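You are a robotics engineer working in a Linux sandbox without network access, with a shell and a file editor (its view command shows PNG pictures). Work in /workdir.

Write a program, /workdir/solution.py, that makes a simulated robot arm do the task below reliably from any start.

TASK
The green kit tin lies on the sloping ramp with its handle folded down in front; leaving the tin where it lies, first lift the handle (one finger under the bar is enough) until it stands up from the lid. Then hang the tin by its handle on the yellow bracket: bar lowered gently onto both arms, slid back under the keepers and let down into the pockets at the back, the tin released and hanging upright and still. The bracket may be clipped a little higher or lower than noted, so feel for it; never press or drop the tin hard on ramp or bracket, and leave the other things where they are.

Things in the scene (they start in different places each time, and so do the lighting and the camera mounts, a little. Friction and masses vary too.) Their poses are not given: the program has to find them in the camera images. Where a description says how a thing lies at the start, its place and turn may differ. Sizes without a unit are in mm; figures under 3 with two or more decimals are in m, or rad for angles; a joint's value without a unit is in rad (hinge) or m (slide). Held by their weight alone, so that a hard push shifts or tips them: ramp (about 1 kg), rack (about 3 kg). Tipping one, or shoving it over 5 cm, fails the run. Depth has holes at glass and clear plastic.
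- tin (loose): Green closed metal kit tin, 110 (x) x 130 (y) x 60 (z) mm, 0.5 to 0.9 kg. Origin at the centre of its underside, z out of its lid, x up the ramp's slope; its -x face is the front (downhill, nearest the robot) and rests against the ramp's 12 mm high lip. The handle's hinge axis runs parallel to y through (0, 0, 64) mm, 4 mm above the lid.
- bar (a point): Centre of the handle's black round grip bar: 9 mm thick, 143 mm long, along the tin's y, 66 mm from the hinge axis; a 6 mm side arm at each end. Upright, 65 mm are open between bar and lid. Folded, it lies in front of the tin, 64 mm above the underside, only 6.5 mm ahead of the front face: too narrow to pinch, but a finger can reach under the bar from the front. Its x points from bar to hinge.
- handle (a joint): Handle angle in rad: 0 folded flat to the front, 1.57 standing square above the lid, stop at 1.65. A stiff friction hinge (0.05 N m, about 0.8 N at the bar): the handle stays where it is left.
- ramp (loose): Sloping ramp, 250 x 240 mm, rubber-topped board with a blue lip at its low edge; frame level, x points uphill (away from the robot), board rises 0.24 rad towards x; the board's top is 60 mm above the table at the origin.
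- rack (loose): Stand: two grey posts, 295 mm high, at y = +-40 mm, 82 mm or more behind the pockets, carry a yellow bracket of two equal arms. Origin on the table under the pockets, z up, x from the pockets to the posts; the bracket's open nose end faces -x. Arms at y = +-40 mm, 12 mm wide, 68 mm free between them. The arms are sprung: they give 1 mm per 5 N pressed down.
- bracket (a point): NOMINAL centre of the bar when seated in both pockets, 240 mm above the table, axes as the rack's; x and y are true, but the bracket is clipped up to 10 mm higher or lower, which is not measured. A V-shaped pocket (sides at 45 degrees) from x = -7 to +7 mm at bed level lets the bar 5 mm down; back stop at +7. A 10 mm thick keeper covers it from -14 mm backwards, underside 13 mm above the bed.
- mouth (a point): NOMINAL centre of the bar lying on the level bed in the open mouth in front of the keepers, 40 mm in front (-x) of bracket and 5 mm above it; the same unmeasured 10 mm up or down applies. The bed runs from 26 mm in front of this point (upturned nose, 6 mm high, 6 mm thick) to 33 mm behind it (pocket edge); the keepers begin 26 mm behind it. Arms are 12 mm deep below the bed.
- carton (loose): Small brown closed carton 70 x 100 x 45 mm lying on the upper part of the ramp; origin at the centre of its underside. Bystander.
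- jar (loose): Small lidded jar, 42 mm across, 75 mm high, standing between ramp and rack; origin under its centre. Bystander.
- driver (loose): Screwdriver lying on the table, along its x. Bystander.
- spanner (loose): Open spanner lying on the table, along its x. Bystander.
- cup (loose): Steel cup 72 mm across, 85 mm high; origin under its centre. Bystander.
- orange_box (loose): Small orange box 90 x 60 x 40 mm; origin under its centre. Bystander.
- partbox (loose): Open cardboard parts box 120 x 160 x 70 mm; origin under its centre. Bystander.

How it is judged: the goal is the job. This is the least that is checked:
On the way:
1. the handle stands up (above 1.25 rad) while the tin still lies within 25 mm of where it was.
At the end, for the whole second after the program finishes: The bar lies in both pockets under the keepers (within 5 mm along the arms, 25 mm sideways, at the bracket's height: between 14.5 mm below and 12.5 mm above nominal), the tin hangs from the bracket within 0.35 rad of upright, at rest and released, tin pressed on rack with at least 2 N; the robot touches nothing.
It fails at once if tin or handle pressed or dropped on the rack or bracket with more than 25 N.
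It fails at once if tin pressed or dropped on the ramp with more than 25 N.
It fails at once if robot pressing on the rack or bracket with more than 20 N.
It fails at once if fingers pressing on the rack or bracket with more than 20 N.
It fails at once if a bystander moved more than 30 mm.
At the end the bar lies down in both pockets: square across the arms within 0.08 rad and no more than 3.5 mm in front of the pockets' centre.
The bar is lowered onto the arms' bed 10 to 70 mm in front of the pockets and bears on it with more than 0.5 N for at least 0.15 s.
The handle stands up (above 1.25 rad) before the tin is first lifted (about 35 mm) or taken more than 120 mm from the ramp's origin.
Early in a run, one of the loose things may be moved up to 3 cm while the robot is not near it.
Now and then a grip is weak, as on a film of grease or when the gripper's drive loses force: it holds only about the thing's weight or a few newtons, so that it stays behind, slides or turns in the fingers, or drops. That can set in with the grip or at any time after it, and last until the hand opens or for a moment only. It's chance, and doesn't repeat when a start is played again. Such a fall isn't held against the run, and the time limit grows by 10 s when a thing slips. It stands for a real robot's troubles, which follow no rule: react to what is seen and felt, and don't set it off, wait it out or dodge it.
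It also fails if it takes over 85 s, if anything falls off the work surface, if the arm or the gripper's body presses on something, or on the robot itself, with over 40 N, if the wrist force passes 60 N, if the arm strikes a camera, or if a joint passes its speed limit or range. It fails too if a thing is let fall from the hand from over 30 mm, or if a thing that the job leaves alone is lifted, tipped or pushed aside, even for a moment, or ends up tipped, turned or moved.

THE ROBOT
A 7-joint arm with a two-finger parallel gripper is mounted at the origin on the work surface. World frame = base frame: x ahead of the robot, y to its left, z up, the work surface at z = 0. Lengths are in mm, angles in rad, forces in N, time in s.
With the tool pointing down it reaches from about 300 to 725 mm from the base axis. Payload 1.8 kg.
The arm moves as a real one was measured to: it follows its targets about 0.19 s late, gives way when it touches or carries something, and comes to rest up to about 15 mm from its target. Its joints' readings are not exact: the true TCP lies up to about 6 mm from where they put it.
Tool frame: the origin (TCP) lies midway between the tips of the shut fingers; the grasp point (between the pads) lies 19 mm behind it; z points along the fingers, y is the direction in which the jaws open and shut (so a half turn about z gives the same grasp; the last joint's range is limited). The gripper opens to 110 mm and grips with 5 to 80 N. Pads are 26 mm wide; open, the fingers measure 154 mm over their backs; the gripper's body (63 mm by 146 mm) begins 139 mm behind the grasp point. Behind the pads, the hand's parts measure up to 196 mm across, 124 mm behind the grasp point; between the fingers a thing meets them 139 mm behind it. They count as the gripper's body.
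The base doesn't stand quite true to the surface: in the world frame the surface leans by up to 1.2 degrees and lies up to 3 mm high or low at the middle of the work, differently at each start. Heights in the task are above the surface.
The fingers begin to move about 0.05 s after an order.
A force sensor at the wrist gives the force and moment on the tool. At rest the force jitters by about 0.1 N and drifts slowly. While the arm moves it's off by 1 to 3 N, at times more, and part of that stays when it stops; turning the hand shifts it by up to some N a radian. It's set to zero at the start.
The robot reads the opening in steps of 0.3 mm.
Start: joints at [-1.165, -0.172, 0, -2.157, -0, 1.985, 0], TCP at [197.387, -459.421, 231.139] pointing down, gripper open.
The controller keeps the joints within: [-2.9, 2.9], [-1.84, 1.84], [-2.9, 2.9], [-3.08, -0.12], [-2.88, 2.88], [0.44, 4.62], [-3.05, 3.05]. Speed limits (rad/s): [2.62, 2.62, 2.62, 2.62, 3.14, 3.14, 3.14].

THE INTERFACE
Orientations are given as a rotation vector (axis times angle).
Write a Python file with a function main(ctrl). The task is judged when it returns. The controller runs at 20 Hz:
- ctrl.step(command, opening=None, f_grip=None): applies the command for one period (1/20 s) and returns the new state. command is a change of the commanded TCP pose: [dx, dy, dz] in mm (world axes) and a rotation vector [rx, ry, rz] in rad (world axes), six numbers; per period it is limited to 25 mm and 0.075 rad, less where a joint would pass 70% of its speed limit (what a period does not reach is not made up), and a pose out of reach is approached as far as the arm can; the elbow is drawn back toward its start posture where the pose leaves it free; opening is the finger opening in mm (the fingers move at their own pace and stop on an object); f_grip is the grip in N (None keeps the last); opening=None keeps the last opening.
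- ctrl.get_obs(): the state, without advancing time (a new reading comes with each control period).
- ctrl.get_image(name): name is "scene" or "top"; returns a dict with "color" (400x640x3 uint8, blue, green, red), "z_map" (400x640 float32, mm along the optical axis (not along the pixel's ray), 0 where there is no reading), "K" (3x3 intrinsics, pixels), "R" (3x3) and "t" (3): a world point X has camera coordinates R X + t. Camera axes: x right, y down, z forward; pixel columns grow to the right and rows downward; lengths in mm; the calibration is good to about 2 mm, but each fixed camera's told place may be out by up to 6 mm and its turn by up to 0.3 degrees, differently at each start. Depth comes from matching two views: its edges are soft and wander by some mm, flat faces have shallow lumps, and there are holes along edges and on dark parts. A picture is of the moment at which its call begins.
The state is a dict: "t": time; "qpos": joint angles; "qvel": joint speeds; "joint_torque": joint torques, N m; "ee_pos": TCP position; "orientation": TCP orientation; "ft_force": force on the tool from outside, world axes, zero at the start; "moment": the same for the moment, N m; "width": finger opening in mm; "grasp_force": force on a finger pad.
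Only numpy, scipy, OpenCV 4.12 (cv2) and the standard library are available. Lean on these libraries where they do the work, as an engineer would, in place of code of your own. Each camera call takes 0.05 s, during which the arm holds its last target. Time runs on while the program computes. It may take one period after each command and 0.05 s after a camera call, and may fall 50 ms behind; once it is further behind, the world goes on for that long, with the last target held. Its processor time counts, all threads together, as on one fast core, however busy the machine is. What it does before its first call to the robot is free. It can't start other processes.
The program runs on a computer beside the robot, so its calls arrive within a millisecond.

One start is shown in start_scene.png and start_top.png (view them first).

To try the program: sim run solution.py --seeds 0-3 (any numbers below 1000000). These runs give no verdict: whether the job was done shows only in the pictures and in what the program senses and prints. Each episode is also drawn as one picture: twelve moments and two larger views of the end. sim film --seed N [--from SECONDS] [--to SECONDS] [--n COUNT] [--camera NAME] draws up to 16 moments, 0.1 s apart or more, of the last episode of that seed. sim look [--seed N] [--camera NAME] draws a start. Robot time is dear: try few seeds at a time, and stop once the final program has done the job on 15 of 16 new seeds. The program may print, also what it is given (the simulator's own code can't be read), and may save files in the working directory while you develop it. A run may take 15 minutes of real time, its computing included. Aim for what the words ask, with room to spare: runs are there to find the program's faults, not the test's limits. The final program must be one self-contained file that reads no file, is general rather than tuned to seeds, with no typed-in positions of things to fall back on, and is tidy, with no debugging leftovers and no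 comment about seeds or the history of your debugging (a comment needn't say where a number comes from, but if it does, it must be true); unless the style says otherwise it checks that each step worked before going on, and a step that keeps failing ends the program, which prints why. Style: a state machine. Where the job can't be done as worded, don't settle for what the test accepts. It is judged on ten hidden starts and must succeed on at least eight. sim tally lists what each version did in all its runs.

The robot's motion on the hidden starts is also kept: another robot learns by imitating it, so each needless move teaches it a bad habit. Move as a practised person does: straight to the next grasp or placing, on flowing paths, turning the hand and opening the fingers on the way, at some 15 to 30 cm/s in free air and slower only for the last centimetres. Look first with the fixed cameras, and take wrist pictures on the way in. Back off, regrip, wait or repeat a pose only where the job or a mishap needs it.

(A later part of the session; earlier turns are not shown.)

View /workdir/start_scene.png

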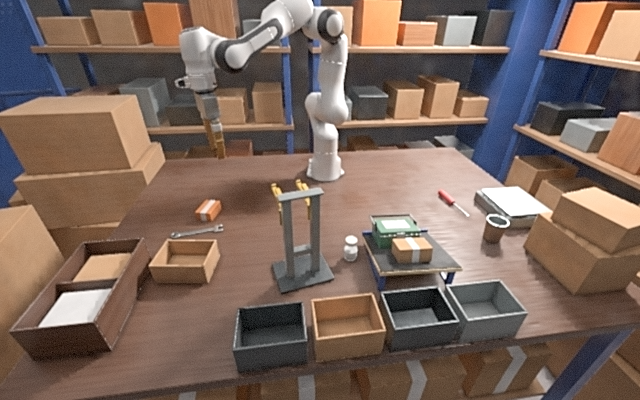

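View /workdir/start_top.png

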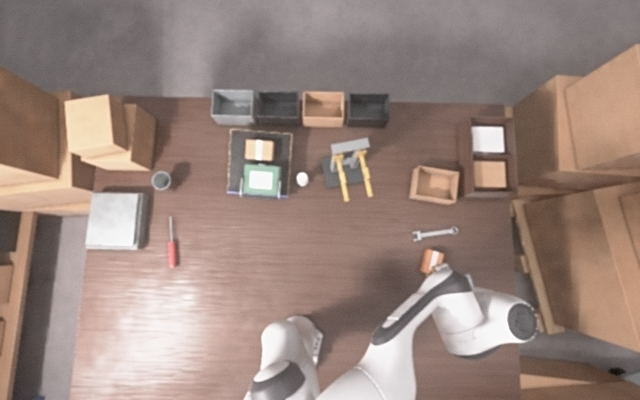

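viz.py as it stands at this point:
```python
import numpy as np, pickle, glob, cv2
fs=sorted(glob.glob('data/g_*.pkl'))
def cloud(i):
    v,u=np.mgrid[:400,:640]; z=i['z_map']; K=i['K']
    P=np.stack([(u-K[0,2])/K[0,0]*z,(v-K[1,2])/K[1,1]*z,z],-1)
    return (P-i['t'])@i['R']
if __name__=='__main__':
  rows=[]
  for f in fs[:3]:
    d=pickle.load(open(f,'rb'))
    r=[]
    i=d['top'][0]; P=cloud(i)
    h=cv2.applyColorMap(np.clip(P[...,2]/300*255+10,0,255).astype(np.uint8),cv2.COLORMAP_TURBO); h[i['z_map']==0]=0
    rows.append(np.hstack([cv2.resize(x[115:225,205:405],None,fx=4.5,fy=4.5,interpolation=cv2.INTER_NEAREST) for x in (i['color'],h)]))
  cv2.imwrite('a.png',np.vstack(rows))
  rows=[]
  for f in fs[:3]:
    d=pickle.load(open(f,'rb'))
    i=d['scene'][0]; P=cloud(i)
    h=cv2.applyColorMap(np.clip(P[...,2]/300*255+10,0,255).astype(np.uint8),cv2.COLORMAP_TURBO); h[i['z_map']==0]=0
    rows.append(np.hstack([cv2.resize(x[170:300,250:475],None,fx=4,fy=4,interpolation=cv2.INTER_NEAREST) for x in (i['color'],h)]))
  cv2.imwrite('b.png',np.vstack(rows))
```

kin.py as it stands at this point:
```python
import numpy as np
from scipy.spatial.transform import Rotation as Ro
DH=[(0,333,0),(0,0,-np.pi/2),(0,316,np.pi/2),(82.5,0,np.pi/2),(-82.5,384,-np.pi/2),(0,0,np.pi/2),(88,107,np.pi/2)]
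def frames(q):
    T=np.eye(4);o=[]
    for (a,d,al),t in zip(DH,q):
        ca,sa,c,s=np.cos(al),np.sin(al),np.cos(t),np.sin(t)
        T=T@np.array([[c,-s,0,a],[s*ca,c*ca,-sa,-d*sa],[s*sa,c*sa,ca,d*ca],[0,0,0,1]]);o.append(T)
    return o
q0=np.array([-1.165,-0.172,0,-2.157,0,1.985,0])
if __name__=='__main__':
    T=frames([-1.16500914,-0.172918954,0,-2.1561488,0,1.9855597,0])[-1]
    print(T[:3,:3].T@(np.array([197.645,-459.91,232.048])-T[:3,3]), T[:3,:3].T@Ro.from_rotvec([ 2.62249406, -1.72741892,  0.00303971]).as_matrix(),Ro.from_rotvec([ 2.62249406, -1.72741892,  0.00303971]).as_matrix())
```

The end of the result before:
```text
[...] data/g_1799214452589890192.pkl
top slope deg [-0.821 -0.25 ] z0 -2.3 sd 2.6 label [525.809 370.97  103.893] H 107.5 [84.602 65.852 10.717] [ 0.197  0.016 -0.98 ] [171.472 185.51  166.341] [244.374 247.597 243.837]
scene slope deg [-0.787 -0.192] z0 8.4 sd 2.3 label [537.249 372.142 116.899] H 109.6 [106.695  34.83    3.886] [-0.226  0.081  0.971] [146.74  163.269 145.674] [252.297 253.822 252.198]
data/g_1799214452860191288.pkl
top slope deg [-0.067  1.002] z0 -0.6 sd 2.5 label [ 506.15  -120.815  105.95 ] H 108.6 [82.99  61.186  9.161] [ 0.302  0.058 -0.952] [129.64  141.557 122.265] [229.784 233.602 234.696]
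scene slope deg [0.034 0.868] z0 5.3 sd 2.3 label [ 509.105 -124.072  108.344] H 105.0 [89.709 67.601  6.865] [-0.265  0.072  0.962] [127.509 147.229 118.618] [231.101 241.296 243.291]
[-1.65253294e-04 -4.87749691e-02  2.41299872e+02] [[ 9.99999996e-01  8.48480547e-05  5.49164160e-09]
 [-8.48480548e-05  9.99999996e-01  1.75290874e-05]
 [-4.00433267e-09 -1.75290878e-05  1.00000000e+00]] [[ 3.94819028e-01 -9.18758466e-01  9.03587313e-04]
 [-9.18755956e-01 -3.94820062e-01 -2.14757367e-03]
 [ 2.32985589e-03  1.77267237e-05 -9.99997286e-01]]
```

```bash
cd /workdir; cat > see.py <<'E'
import numpy as np, cv2
from scipy import ndimage, optimize
from scipy.spatial.transform import Rotation

RAMP_SLOPE = 0.24
LID = 60.0
HINGE = np.array([0.0, 0.0, 64.0])
HANDLE = 66.0
BAR_RADIUS = 4.5
BED = 240.5
ARM_Y = 40.0
NOSE_X = -72.0
WORK_MIDDLE = np.array([550.0, 0.0, 0.0])


def unit(v):
    return v / np.linalg.norm(v)


def turn(axis, angle):
    return Rotation.from_rotvec(np.asarray(axis, float) * angle).as_matrix()


class Frame:
    """A rigid pose: origin p, axes in the columns of R."""

    def __init__(self, p, R):
        self.p, self.R = np.array(p, float), R

    def at(self, local):
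        return self.p + np.asarray(local, float) @ self.R.T

    def local(self, world):
        return (world - self.p) @ self.R


def axes(x, z):
    """Axes with the given z and with x as near the given one as that allows."""
    y = unit(np.cross(z, x))
    return np.column_stack([np.cross(y, z), y, z])


class View:
    """One picture of a fixed camera."""

    def __init__(self, image):
        self.color, self.depth = image["color"], image["z_map"]
        self.K, self.R = image["K"], image["R"]
        self.eye = -self.R.T @ image["t"]

    def rays(self, u, v):
        return np.stack([u, v, np.ones_like(u)], -1) @ (np.linalg.inv(self.K).T @ self.R)

    def points(self, mask):
        v, u = np.nonzero(mask & (self.depth > 0))
        return self.eye + self.rays(u, v) * self.depth[v, u, None]

    def on_plane(self, u, v, point, normal):
        rays = self.rays(u, v)
        return self.eye + rays * ((point - self.eye) @ normal / (rays @ normal))[..., None]

    def pixels(self, points):
        c = (points - self.eye) @ (self.K @ self.R).T
        return c[..., :2] / c[..., 2:]

    def sample(self, picture, points):
        uv = self.pixels(points)
        return ndimage.map_coordinates(picture, [uv[..., 1], uv[..., 0]], order=1, mode="nearest")


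def fit_plane(points, tolerances):
    """Point and upward normal of the plane that most of the points lie in."""
    centre = np.median(points, axis=0)
    A = np.column_stack([points[:, :2] - centre[:2], np.ones(len(points))])
    c = np.array([0.0, 0.0, centre[2]])
    for tolerance in tolerances:
        near = np.abs(points[:, 2] - A @ c) < tolerance
        c = np.linalg.lstsq(A[near], points[near, 2], rcond=None)[0]
    return np.array([centre[0], centre[1], c[2]]), unit(np.array([-c[0], -c[1], 1.0]))


def table_plane(view):
    grid = np.zeros(view.depth.shape, bool)
    grid[::3, ::3] = True
    p = view.points(grid)
    p = p[(p[:, 0] > 200) & (p[:, 0] < 800) & (np.abs(p[:, 1]) < 450) & (np.abs(p[:, 2]) < 35)]
    return fit_plane(p, (25, 12, 7, 5))
E
cat > v4.py <<'E'
from see import *
import pickle,glob
from viz import fs
rows=[]
for f in fs:
    d=pickle.load(open(f,'rb')); v=View(d['top'][0]); s=View(d['scene'][0])
    p0,n=table_plane(v); p1,n1=table_plane(s)
    b,g,r=[v.color[...,k].astype('f4') for k in range(3)]
    yel=(np.minimum(r,g)-b)
    allp=v.eye+v.rays(*np.meshgrid(np.arange(640),np.arange(400)))*v.depth[...,None]
    H=(allp-p0)@n
    m=(yel>40)&(v.depth>0)&(H>200)&(H<270)&(allp[...,0]>380)&(abs(allp[...,1])<450)
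    c=np.median(allp[m],0); 
    vv,uu=np.nonzero(yel>40); P=v.on_plane(uu,vv,p0+n*241,n); P=P[np.linalg.norm(P-c,axis=1)<130]
    def cost(x):
        F=Frame([x[0],x[1],0],axes(np.array([np.cos(x[2]/100),np.sin(x[2]/100),0]),n)); F.p[2]=p0[2]+(241-(F.p-p0)[:2]@n[:2])/n[2]
        L=F.local(P); k=(L[:,0]<60)
        return np.minimum((abs(L[k,1])-40)**2,150).mean()+.001*(x[0]-c[0])**2,F
    best=min((optimize.minimize(lambda x:cost(x)[0],[c[0],c[1]+dy,a],method='Nelder-Mead') for a in (-20,1,20) for dy in (-30,0,30)),key=lambda r:r.fun)
    F=cost(best.x)[1]; L=F.local(P); x0=np.percentile(L[abs(abs(L[:,1])-40)<6,0],.5); F.p=F.at([x0+72,0,0]); print(F.p,best.x[2]/100)
    a,bb=np.meshgrid(np.arange(-100,150,.5),np.arange(-80,80,.5)); X=F.at(np.stack([a,bb,0*a],-1))
    ims=[]
    for w,off in ((v,0),(s,(p1-p0)@n)):
        uv=w.pixels(X+n*off).astype('f4'); im=cv2.remap(w.color,uv[...,0],uv[...,1],cv2.INTER_CUBIC)
        for x in (-72,-14,7,82): cv2.line(im,(2*(x+100),0),(2*(x+100),320),(255,0,0),1)
        ims.append(im)
    ims.append(cv2.cvtColor(np.clip(v.sample(yel,X)*2.5,0,255).astype('u1'),cv2.COLOR_GRAY2BGR))
    rows.append(np.hstack(ims))
cv2.imwrite('a.png',np.vstack(rows))
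E
python3 v4.py
```

View /workdir/a.png

```text
[552.53195373 335.64922594 246.51702914] -0.023074555885789393
[ 541.75790885 -259.94041216  246.28667954] -0.08469128913053335
[644.04138322 162.64218777 251.97102314] -0.1568209875575146
[ 609.6545989  -219.74126822  237.91831439] -0.19144204698834216
[ 624.44909004 -184.52447981  238.47740764] -0.14502390938196474
[614.39308138 135.58712253 242.69671658] -0.21529180065331324
/workdir/v4.py:18: RuntimeWarning: Mean of empty slice.
  return np.minimum((abs(L[k,1])-40)**2,150).mean()+.001*(x[0]-c[0])**2,F
numpy/_core/_methods.py:144: RuntimeWarning: invalid value encountered in scalar divide
  ret = ret.dtype.type(ret / rcount)
```

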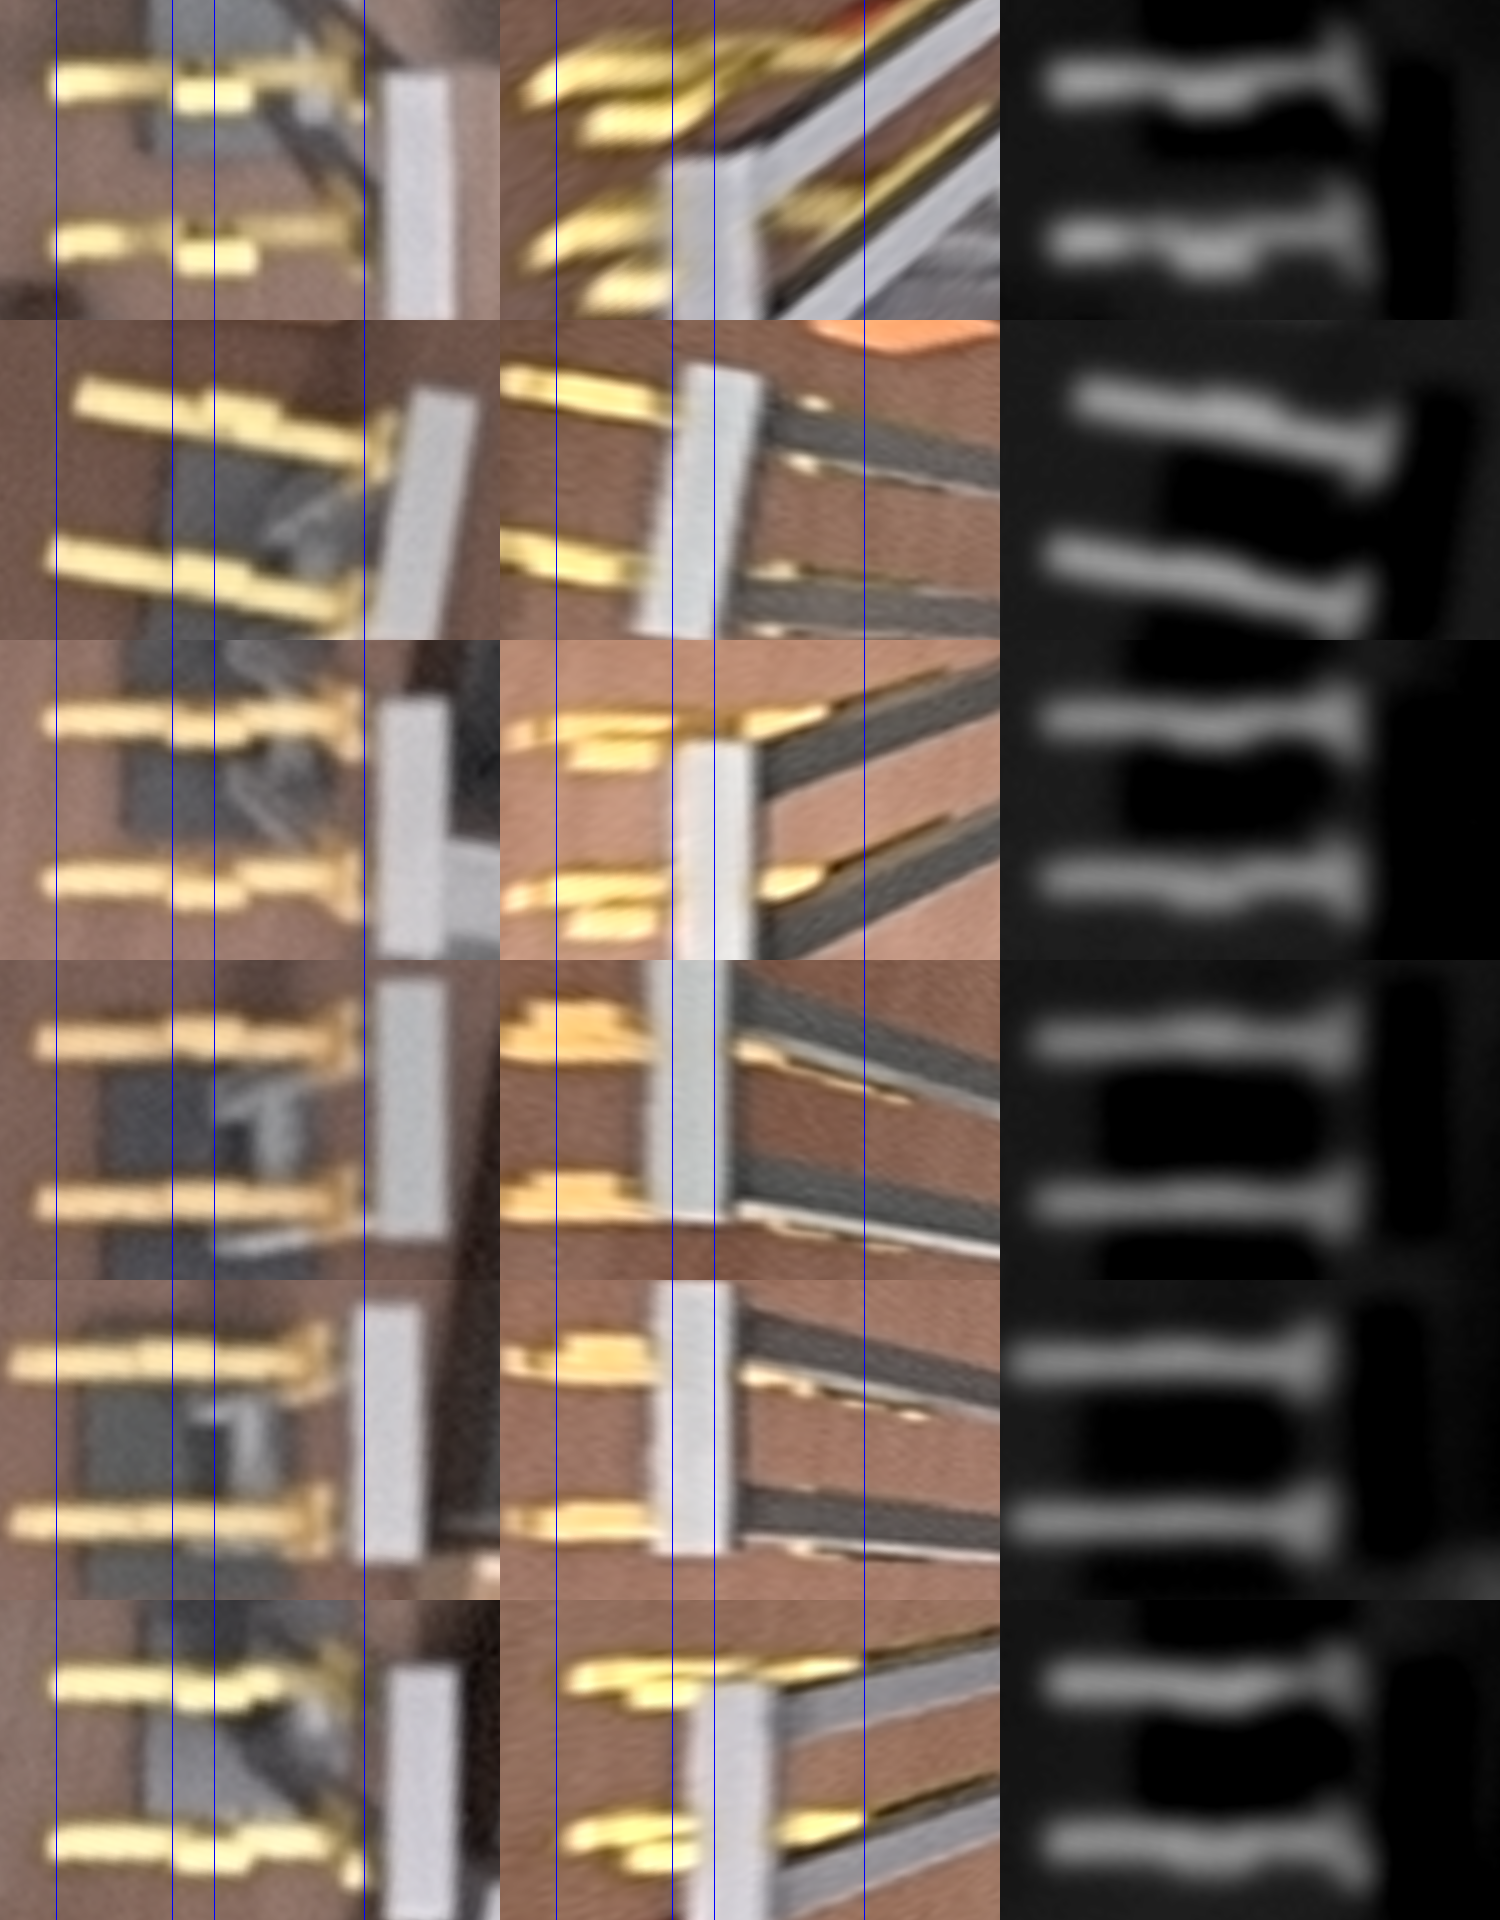

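```bash
cd /workdir; cat > ik.py <<'E'
from kin import *
from see import turn
np.set_printoptions(precision=2,suppress=True,linewidth=150)
def fk(q):
    F=frames(q);T=F[-1];p=T[:3,3]+241.3*T[:3,2]
    J=np.array([np.r_[np.cross(f[:3,2],p-f[:3,3])/1000,f[:3,2]] for f in F]).T
    return p,T[:3,:3],J
def ik(p,R,q=q0):
    q=q.copy()
    for _ in range(300):
        pp,RR,J=fk(q); e=np.r_[(p-pp)/1000,Ro.from_matrix(R@RR.T).as_rotvec()]; e*=min(1,.05/ (np.linalg.norm(e)+1e-9))
        Ji=J.T@np.linalg.inv(J@J.T+1e-5*np.eye(6)); q+=Ji@e+.05*(np.eye(7)-Ji@J)@(q0-q)
    return q
DOWN=np.array([[0,-1,0],[-1,0,0],[0,0,-1.]])
if __name__=='__main__':
  for (x,y,yaw) in [(500,-110,-.2),(500,-110,.2),(500,110,.2),(500,110,-.2),(500,240,.2),(500,-240,-.2),(550,-150,0),(520,370,0),(560,370,-.2)]:
    Z=turn([0,0,1],yaw); p=np.array([x,y,0])+Z@[-20,0,88]
    for phi in (0,.3,.5):
        R=Z@turn([0,1,0],-.82)@DOWN@turn([0,1,0],phi*np.sign(y)*-1)
        q=ik(p,R,ik(p+[0,0,100],DOWN)); W=frames(q)[4][:3,3]
        print(x,y,yaw,phi,q,W,R[:,2])
E
python3 ik.py
```

```text
500 -110 -0.2 0 [-0.75  0.05  0.51 -3.1  -0.02  3.96  1.54] [172.56 -40.81 261.31] [ 0.72 -0.15 -0.68]
500 -110 -0.2 0.3 [-1.51 -0.48  1.83 -3.04  0.52  3.7   1.85] [196.07  32.77 258.16] [ 0.63 -0.43 -0.65]
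500 -110 -0.2 0.5 [-1.26 -1.04  1.97 -2.78  1.52  3.13  1.36] [246.27 127.92 227.67] [ 0.53 -0.6  -0.6 ]
500 -110 0.2 0 [-0.88 -0.26  0.53 -2.83  1.98  2.59 -0.79] [260.16 -95.25 371.2 ] [ 0.72  0.15 -0.68]
500 -110 0.2 0.3 [-0.82  0.13  0.55 -3.1  -0.02  4.07  1.21] [167.2  -41.97 248.56] [ 0.74 -0.15 -0.65]
500 -110 0.2 0.5 [-0.46  0.31  0.56 -3.03  0.57  4.28  1.08] [183.26  33.2  226.22] [ 0.72 -0.34 -0.6 ]
500 110 0.2 0 [-0.51  0.06  0.77 -3.1   0.1   3.97  1.52] [171.12  48.2  261.37] [ 0.72  0.15 -0.68]
500 110 0.2 0.3 [-0.65 -0.33  0.77 -2.87  2.12  2.51 -0.54] [262.63  30.25 363.49] [ 0.63  0.43 -0.65]
500 110 0.2 0.5 [-0.64 -0.16  0.51 -2.8   1.78  2.33 -0.53] [285.17 -36.05 354.  ] [ 0.53  0.6  -0.6 ]
500 110 -0.2 0 [-1.   -0.43  1.82 -2.97  0.77  3.6   1.92] [169.56 145.91 265.27] [ 0.72 -0.15 -0.68]
500 110 -0.2 0.3 [-0.6   0.19  0.91 -3.09  0.22  4.09  1.66] [163.12  65.22 249.29] [ 0.74  0.15 -0.65]
500 110 -0.2 0.5 [-0.68 -0.4   0.95 -2.92  2.5   2.51 -0.47] [241.39  62.4  351.2 ] [ 0.72  0.34 -0.6 ]
500 240 0.2 0 [-0.04  0.23  0.88 -2.86  0.81  3.98  1.27] [169.45 199.62 264.18] [ 0.72  0.15 -0.68]
500 240 0.2 0.3 [-0.8  -0.58  1.4  -2.78  2.43  2.53 -0.25] [242.67 165.94 348.07] [ 0.63  0.43 -0.65]
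500 240 0.2 0.5 [-0.52 -0.15  0.83 -2.76  2.21  2.51 -0.56] [287.54  93.11 355.28] [ 0.53  0.6  -0.6 ]
500 -240 -0.2 0 [-1.06 -0.14  0.6  -2.69  2.33  2.79 -0.92] [ 288.25 -142.8   376.88] [ 0.72 -0.15 -0.68]
500 -240 -0.2 0.3 [-0.72  0.19  0.49 -2.95  0.44  4.02  1.18] [221.43 -45.89 248.76] [ 0.63 -0.43 -0.65]
500 -240 -0.2 0.5 [-1.96 -0.63  1.97 -2.94  0.39  3.75  1.86] [225.22 -36.2  242.97] [ 0.53 -0.6  -0.6 ]
550 -150 0 0 [-0.89 -0.09  0.59 -2.64  2.3   2.8  -0.93] [323.35 -97.17 377.08] [ 0.73  0.   -0.68]
550 -150 0 0.3 [-0.65  0.22  0.57 -2.91  0.42  4.    1.13] [240.38 -11.48 249.21] [ 0.7  -0.3  -0.65]
550 -150 0 0.5 [-1.85 -0.62  2.   -2.9   0.35  3.77  1.84] [240.49  -3.28 242.01] [ 0.64 -0.48 -0.6 ]
520 370 0 0 [-0.82 -1.09  1.89 -2.41  1.34  2.94  1.7 ] [185.82 358.49 261.83] [ 0.73  0.   -0.68]
520 370 0 0.3 [-0.82 -1.06  1.8  -2.46  2.35  2.75  0.63] [205.97 334.98 291.41] [ 0.7   0.3  -0.65]
520 370 0 0.5 [-0.9  -0.86  1.74 -2.55  2.59  2.53  0.16] [236.76 279.31 315.02] [ 0.64  0.48 -0.6 ]
560 370 -0.2 0 [-0.91 -1.31  1.81 -2.24  1.1   2.69  2.11] [231.29 390.85 270.27] [ 0.72 -0.15 -0.68]
560 370 -0.2 0.3 [-0.95 -1.12  1.89 -2.3   2.05  2.9   1.1 ] [228.3  371.42 265.89] [ 0.74  0.15 -0.65]
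560 370 -0.2 0.5 [-0.95 -1.09  1.82 -2.39  2.53  2.68  0.55] [244.67 330.64 287.31] [ 0.72  0.34 -0.6 ]
```

```bash
cd /workdir; cat > ik2.py <<'E'
from ik import *
from scipy.spatial.transform import Slerp
def track(q,p1,R1,n=50,mode=0):
    p0,R0,_=fk(q); S=Slerp([0,1],Ro.from_matrix([R0,R1])); mx=0;q=q.copy()
    for s in np.linspace(0,1,n)[1:]:
        qq=q.copy()
        for k in range(3):
            pp,RR,J=fk(q); e=np.r_[(p0+(p1-p0)*s-pp)/1000,Ro.from_matrix(S(s).as_matrix()@RR.T).as_rotvec()]
            Ji=J.T@np.linalg.inv(J@J.T+1e-5*np.eye(6)); d=(q0-q)*([1]*7 if mode==0 else np.array([0,0,1,0,0,0,0]))
            q+=Ji@e+.02*(np.eye(7)-Ji@J)@d
        mx=max(mx,abs(q-qq).max()*20)
    return q,mx
for mode in (0,1):
  for (x,y,yaw) in [(500,-110,-.2),(500,-110,.2),(500,110,.2),(500,240,.2),(500,-240,-.2),(520,370,0),(560,370,-.2)]:
    Z=turn([0,0,1],yaw); p=np.array([x,y,0])+Z@[-20,0,88]
    for th,phi in ((.8,0),(.8,.4),(.8,.7),(.65,0),(.65,.4),(.65,.7)):
        R=Z@turn([0,1,0],-th)@DOWN@turn([0,1,0],phi*np.sign(y))
        q,_=track(q0,p+[-30,0,150],DOWN,mode=mode);q,mx=track(q,p,R,30,mode); W=frames(q)[4][:3,3]
        print(mode,x,y,yaw,th,phi,q,W.round(),'%.1f %.3f'%(mx,np.linalg.svd(fk(q)[2])[1][-1]))
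E
python3 ik2.py
```

```text
0 500 -110 -0.2 0.8 0 [-1.09 -0.41  1.08 -2.8   2.62  2.85 -0.7 ] [287.   2. 371.] 11.3 0.071
0 500 -110 -0.2 0.8 0.4 [-0.66 -0.19  0.19 -2.82  1.84  2.5  -0.53] [ 252. -127.  364.] 2.0 0.128
0 500 -110 -0.2 0.8 0.7 [-0.84  0.04  0.1  -2.64  1.44  2.15 -0.47] [ 252. -227.  337.] 1.4 0.196
0 500 -110 -0.2 0.65 0 [-0.82 -0.22  0.81 -2.67  2.34  3.12 -0.54] [324.   3. 392.] 10.5 0.039
0 500 -110 -0.2 0.65 0.4 [-0.65 -0.2   0.23 -2.76  1.57  2.58 -0.18] [ 272. -121.  380.] 1.6 0.127
0 500 -110 -0.2 0.65 0.7 [-0.85  0.03  0.16 -2.59  1.3   2.19 -0.21] [ 273. -226.  355.] 1.2 0.204
0 500 -110 0.2 0.8 0 [-0.56 -0.23  0.22 -2.81  1.96  2.69 -0.79] [266. -94. 376.] 2.7 0.105
0 500 -110 0.2 0.8 0.4 [-0.81  0.01  0.13 -2.59  1.28  2.23 -0.51] [ 276. -221.  363.] 1.4 0.202
0 500 -110 0.2 0.8 0.7 [-0.97  0.28  0.19 -2.29  1.    1.94 -0.41] [ 313. -314.  335.] 1.2 0.212
0 500 -110 0.2 0.65 0 [-0.48 -0.23  0.23 -2.77  1.63  2.83 -0.4 ] [284. -71. 386.] 2.4 0.086
0 500 -110 0.2 0.65 0.4 [-0.81 -0.02  0.2  -2.55  1.11  2.29 -0.25] [ 299. -209.  383.] 1.2 0.211
0 500 -110 0.2 0.65 0.7 [-0.96  0.27  0.23 -2.26  0.89  1.97 -0.2 ] [ 334. -305.  355.] 1.0 0.208
0 500 110 0.2 0.8 0 [-0.78 -0.6   1.31 -2.83  2.51  2.78 -0.36] [240. 141. 353.] 8.2 0.086
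0 500 110 0.2 0.8 0.4 [-0.94 -0.67  1.9  -2.92  0.93  3.44  1.71] [167. 170. 252.] 1.8 0.070
0 500 110 0.2 0.8 0.7 [-0.74 -1.3   1.88 -2.72  0.79  2.77  2.13] [184. 239. 241.] 1.0 0.160
0 500 110 0.2 0.65 0 [-0.56 -0.28  1.03 -2.7   2.26  3.09 -0.35] [281. 150. 383.] 9.5 0.043
0 500 110 0.2 0.65 0.4 [-0.82 -0.74  1.67 -2.86  0.83  3.14  1.63] [194. 181. 292.] 1.3 0.092
0 500 110 0.2 0.65 0.7 [-0.8  -1.22  1.79 -2.67  0.69  2.68  2.01] [207. 251. 271.] 0.9 0.175
0 500 240 0.2 0.8 0 [-0.3   0.32  1.14 -2.83  0.9   4.01  1.12] [174. 213. 274.] 3.3 0.079
0 500 240 0.2 0.8 0.4 [-0.7  -1.14  1.83 -2.65  0.97  2.89  1.92] [169. 283. 261.] 0.8 0.134
0 500 240 0.2 0.8 0.7 [-0.72 -1.47  1.8  -2.39  0.7   2.43  2.26] [185. 361. 250.] 0.8 0.215
0 500 240 0.2 0.65 0 [-0.79 -0.13  1.59 -2.8   0.89  3.45  1.28] [203. 206. 314.] 2.9 0.024
0 500 240 0.2 0.65 0.4 [-0.74 -1.06  1.73 -2.59  0.86  2.75  1.84] [196. 295. 299.] 0.7 0.159
0 500 240 0.2 0.65 0.7 [-0.8  -1.38  1.75 -2.33  0.66  2.36  2.13] [209. 373. 279.] 0.7 0.211
0 500 -240 -0.2 0.8 0 [-0.71 -0.11  0.24 -2.67  2.33  2.85 -0.94] [ 294. -146.  382.] 4.0 0.094
0 500 -240 -0.2 0.8 0.4 [-0.89  0.01  0.1  -2.59  1.5   2.37 -0.47] [ 248. -254.  362.] 1.4 0.181
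0 500 -240 -0.2 0.8 0.7 [-1.08  0.26  0.12 -2.33  1.19  2.04 -0.38] [ 246. -354.  334.] 1.1 0.216
0 500 -240 -0.2 0.65 0 [-0.57 -0.09  0.21 -2.62  1.87  3.02 -0.42] [ 318. -121.  387.] 3.6 0.061
0 500 -240 -0.2 0.65 0.4 [-0.9   0.    0.16 -2.54  1.27  2.43 -0.17] [ 271. -250.  379.] 1.2 0.185
0 500 -240 -0.2 0.65 0.7 [-1.07  0.25  0.16 -2.29  1.06  2.07 -0.15] [ 268. -354.  353.] 0.9 0.212
0 520 370 0 0.8 0 [-0.83 -1.05  1.89 -2.41  1.28  2.95  1.72] [190. 357. 268.] 0.9 0.105
0 520 370 0 0.8 0.4 [-0.86 -1.49  1.72 -2.08  0.81  2.3   2.31] [208. 451. 281.] 0.7 0.195
0 520 370 0 0.8 0.7 [-1.07 -1.65  1.65 -1.66  0.65  1.87  2.48] [239. 541. 266.] 0.8 0.156
0 520 370 0 0.65 0 [-0.87 -0.99  1.79 -2.37  1.18  2.76  1.7 ] [220. 359. 312.] 0.8 0.147
0 520 370 0 0.65 0.4 [-0.94 -1.39  1.69 -2.02  0.8   2.21  2.19] [237. 458. 316.] 0.6 0.190
0 520 370 0 0.65 0.7 [-1.15 -1.57  1.65 -1.6   0.66  1.8   2.36] [265. 546. 295.] 0.8 0.149
0 560 370 -0.2 0.8 0 [-0.91 -1.3   1.8  -2.23  1.11  2.67  2.09] [235. 392. 276.] 0.9 0.181
0 560 370 -0.2 0.8 0.4 [-1.09 -1.57  1.66 -1.77  0.77  2.05  2.47] [273. 502. 291.] 0.8 0.168
0 560 370 -0.2 0.8 0.7 [-1.41 -1.68  1.57 -1.2   0.66  1.57  2.63] [322. 587. 277.] 1.1 0.102
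0 560 370 -0.2 0.65 0 [-0.99 -1.2   1.76 -2.18  1.09  2.54  1.99] [264. 393. 317.] 0.8 0.195
0 560 370 -0.2 0.65 0.4 [-1.18 -1.48  1.65 -1.71  0.78  1.97  2.36] [303. 502. 325.] 0.7 0.162
0 560 370 -0.2 0.65 0.7 [-1.5  -1.61  1.58 -1.11  0.69  1.5   2.52] [349. 586. 306.] 1.1 0.092
1 500 -110 -0.2 0.8 0 [ 0.47  0.01 -0.73 -3.1  -0.06  3.91  1.58] [175. -45. 268.] 3.1 0.063
1 500 -110 -0.2 0.8 0.4 [-0.12 -0.2  -0.35 -2.81  1.83  2.6  -0.57] [ 253. -129.  366.] 2.5 0.119
1 500 -110 -0.2 0.8 0.7 [-0.47  0.04 -0.27 -2.64  1.45  2.13 -0.47] [ 252. -227.  337.] 1.6 0.181
1 500 -110 -0.2 0.65 0 [ 0.32 -0.2  -0.46 -3.03  0.3   3.52  1.29] [213. -27. 314.] 2.8 0.048
1 500 -110 -0.2 0.65 0.4 [-0.19 -0.2  -0.23 -2.76  1.54  2.66 -0.18] [ 271. -121.  380.] 1.9 0.110
1 500 -110 -0.2 0.65 0.7 [-0.5   0.03 -0.19 -2.59  1.31  2.18 -0.22] [ 273. -226.  356.] 1.3 0.191
1 500 -110 0.2 0.8 0 [ 0.23 -0.25 -0.58 -2.78  1.99  2.85 -0.92] [ 273. -102.  381.] 4.4 0.095
1 500 -110 0.2 0.8 0.4 [-0.44  0.01 -0.23 -2.59  1.28  2.23 -0.51] [ 276. -221.  363.] 1.6 0.185
1 500 -110 0.2 0.8 0.7 [-0.66  0.28 -0.13 -2.28  1.06  1.87 -0.44] [ 315. -314.  336.] 1.4 0.211
1 500 -110 0.2 0.65 0 [ 0.19 -0.24 -0.43 -2.77  1.58  2.97 -0.41] [285. -71. 387.] 3.4 0.060
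1 500 -110 0.2 0.65 0.4 [-0.46 -0.02 -0.15 -2.55  1.1   2.29 -0.24] [ 298. -209.  383.] 1.3 0.194
1 500 -110 0.2 0.65 0.7 [-0.66  0.26 -0.08 -2.25  0.95  1.91 -0.24] [ 337. -305.  356.] 1.2 0.210
1 500 110 0.2 0.8 0 [ 0.53  0.01 -0.29 -3.1   0.05  3.91  1.57] [175.  44. 268.] 2.5 0.095
1 500 110 0.2 0.8 0.4 [-0.84 -0.85  1.56 -3.   -0.18  3.39  2.61] [191. 114. 300.] 1.7 0.099
1 500 110 0.2 0.8 0.7 [-0.83 -0.86  1.66 -2.75 -0.53  2.84  3.07] [218. 213. 308.] 1.4 0.137
1 500 110 0.2 0.65 0 [ 0.52 -0.18 -0.21 -3.03  0.26  3.52  1.39] [203.  66. 313.] 2.5 0.060
1 500 110 0.2 0.65 0.4 [-0.79 -0.66  1.34 -2.91 -0.44  3.17  2.58] [223. 122. 338.] 1.5 0.087
1 500 110 0.2 0.65 0.7 [-0.91 -0.51  1.6  -2.65 -0.86  2.61  3.1 ] [255. 221. 343.] 1.6 0.092
1 500 240 0.2 0.8 0 [-1.02 -0.46  1.68 -2.95 -0.03  3.7   2.24] [199. 124. 281.] 2.7 0.063
1 500 240 0.2 0.8 0.4 [-0.78 -0.64  1.57 -2.66 -0.9   2.92  3.3 ] [229. 242. 345.] 1.6 0.108
1 500 240 0.2 0.8 0.7 [ 0.22  0.35  0.77 -2.32 -1.36  1.81  3.59] [250. 356. 336.] 1.8 0.161
1 500 240 0.2 0.65 0 [-0.77 -0.32  1.31 -2.88 -0.22  3.41  2.23] [230. 130. 323.] 2.6 0.047
1 500 240 0.2 0.65 0.4 [-0.16  0.    0.9  -2.54 -1.28  2.43  3.32] [271. 251. 379.] 1.8 0.102
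1 500 240 0.2 0.65 0.7 [ 0.3   0.31  0.65 -2.27 -1.21  1.9   3.37] [273. 356. 356.] 1.4 0.173
1 500 -240 -0.2 0.8 0 [-0.13 -0.11 -0.35 -2.65  2.38  2.9  -1.04] [ 296. -153.  385.] 5.7 0.103
1 500 -240 -0.2 0.8 0.4 [-0.63  0.01 -0.17 -2.59  1.5   2.37 -0.47] [ 248. -254.  362.] 1.5 0.175
1 500 -240 -0.2 0.8 0.7 [-0.86  0.26 -0.11 -2.33  1.23  1.99 -0.4 ] [ 248. -355.  335.] 1.2 0.215
1 500 -240 -0.2 0.65 0 [-0.08 -0.09 -0.29 -2.61  1.89  3.06 -0.47] [ 320. -124.  389.] 4.7 0.058
1 500 -240 -0.2 0.65 0.4 [-0.65  0.   -0.1  -2.54  1.27  2.43 -0.17] [ 271. -250.  379.] 1.2 0.177
1 500 -240 -0.2 0.65 0.7 [-0.86  0.24 -0.07 -2.28  1.1   2.03 -0.17] [ 270. -355.  354.] 1.0 0.213
1 520 370 0 0.8 0 [ 0.39  0.15  0.43 -2.39 -1.61  2.54  3.78] [287. 299. 368.] 1.8 0.163
1 520 370 0 0.8 0.4 [ 0.69  0.41  0.35 -2.04 -1.2   2.    3.55] [271. 431. 358.] 1.0 0.192
1 520 370 0 0.8 0.7 [ 0.86  0.7   0.27 -1.62 -1.06  1.61  3.44] [288. 530. 330.] 0.9 0.156
1 520 370 0 0.65 0 [ 0.38  0.14  0.38 -2.35 -1.31  2.65  3.46] [311. 286. 382.] 1.5 0.142
1 520 370 0 0.65 0.4 [ 0.65  0.4   0.34 -1.99 -1.04  2.04  3.34] [299. 426. 380.] 0.8 0.186
1 520 370 0 0.65 0.7 [ 0.83  0.7   0.27 -1.57 -0.96  1.62  3.27] [314. 528. 352.] 0.9 0.149
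1 560 370 -0.2 0.8 0 [ 0.6   0.28  0.25 -2.2  -1.39  2.4   3.73] [314. 345. 366.] 1.4 0.202
1 560 370 -0.2 0.8 0.4 [ 0.8   0.58  0.21 -1.74 -1.05  1.87  3.5 ] [325. 479. 356.] 0.9 0.169
1 560 370 -0.2 0.8 0.7 [ 0.94  0.94  0.13 -1.18 -0.92  1.45  3.34] [357. 573. 325.] 1.1 0.102
1 560 370 -0.2 0.65 0 [ 0.55  0.26  0.23 -2.17 -1.15  2.5   3.47] [339. 330. 382.] 1.2 0.191
1 560 370 -0.2 0.65 0.4 [ 0.76  0.57  0.21 -1.7  -0.91  1.9   3.32] [353. 469. 380.] 0.8 0.162
1 560 370 -0.2 0.65 0.7 [ 0.9   0.95  0.14 -1.1  -0.84  1.44  3.19] [383. 566. 347.] 1.1 0.091
```

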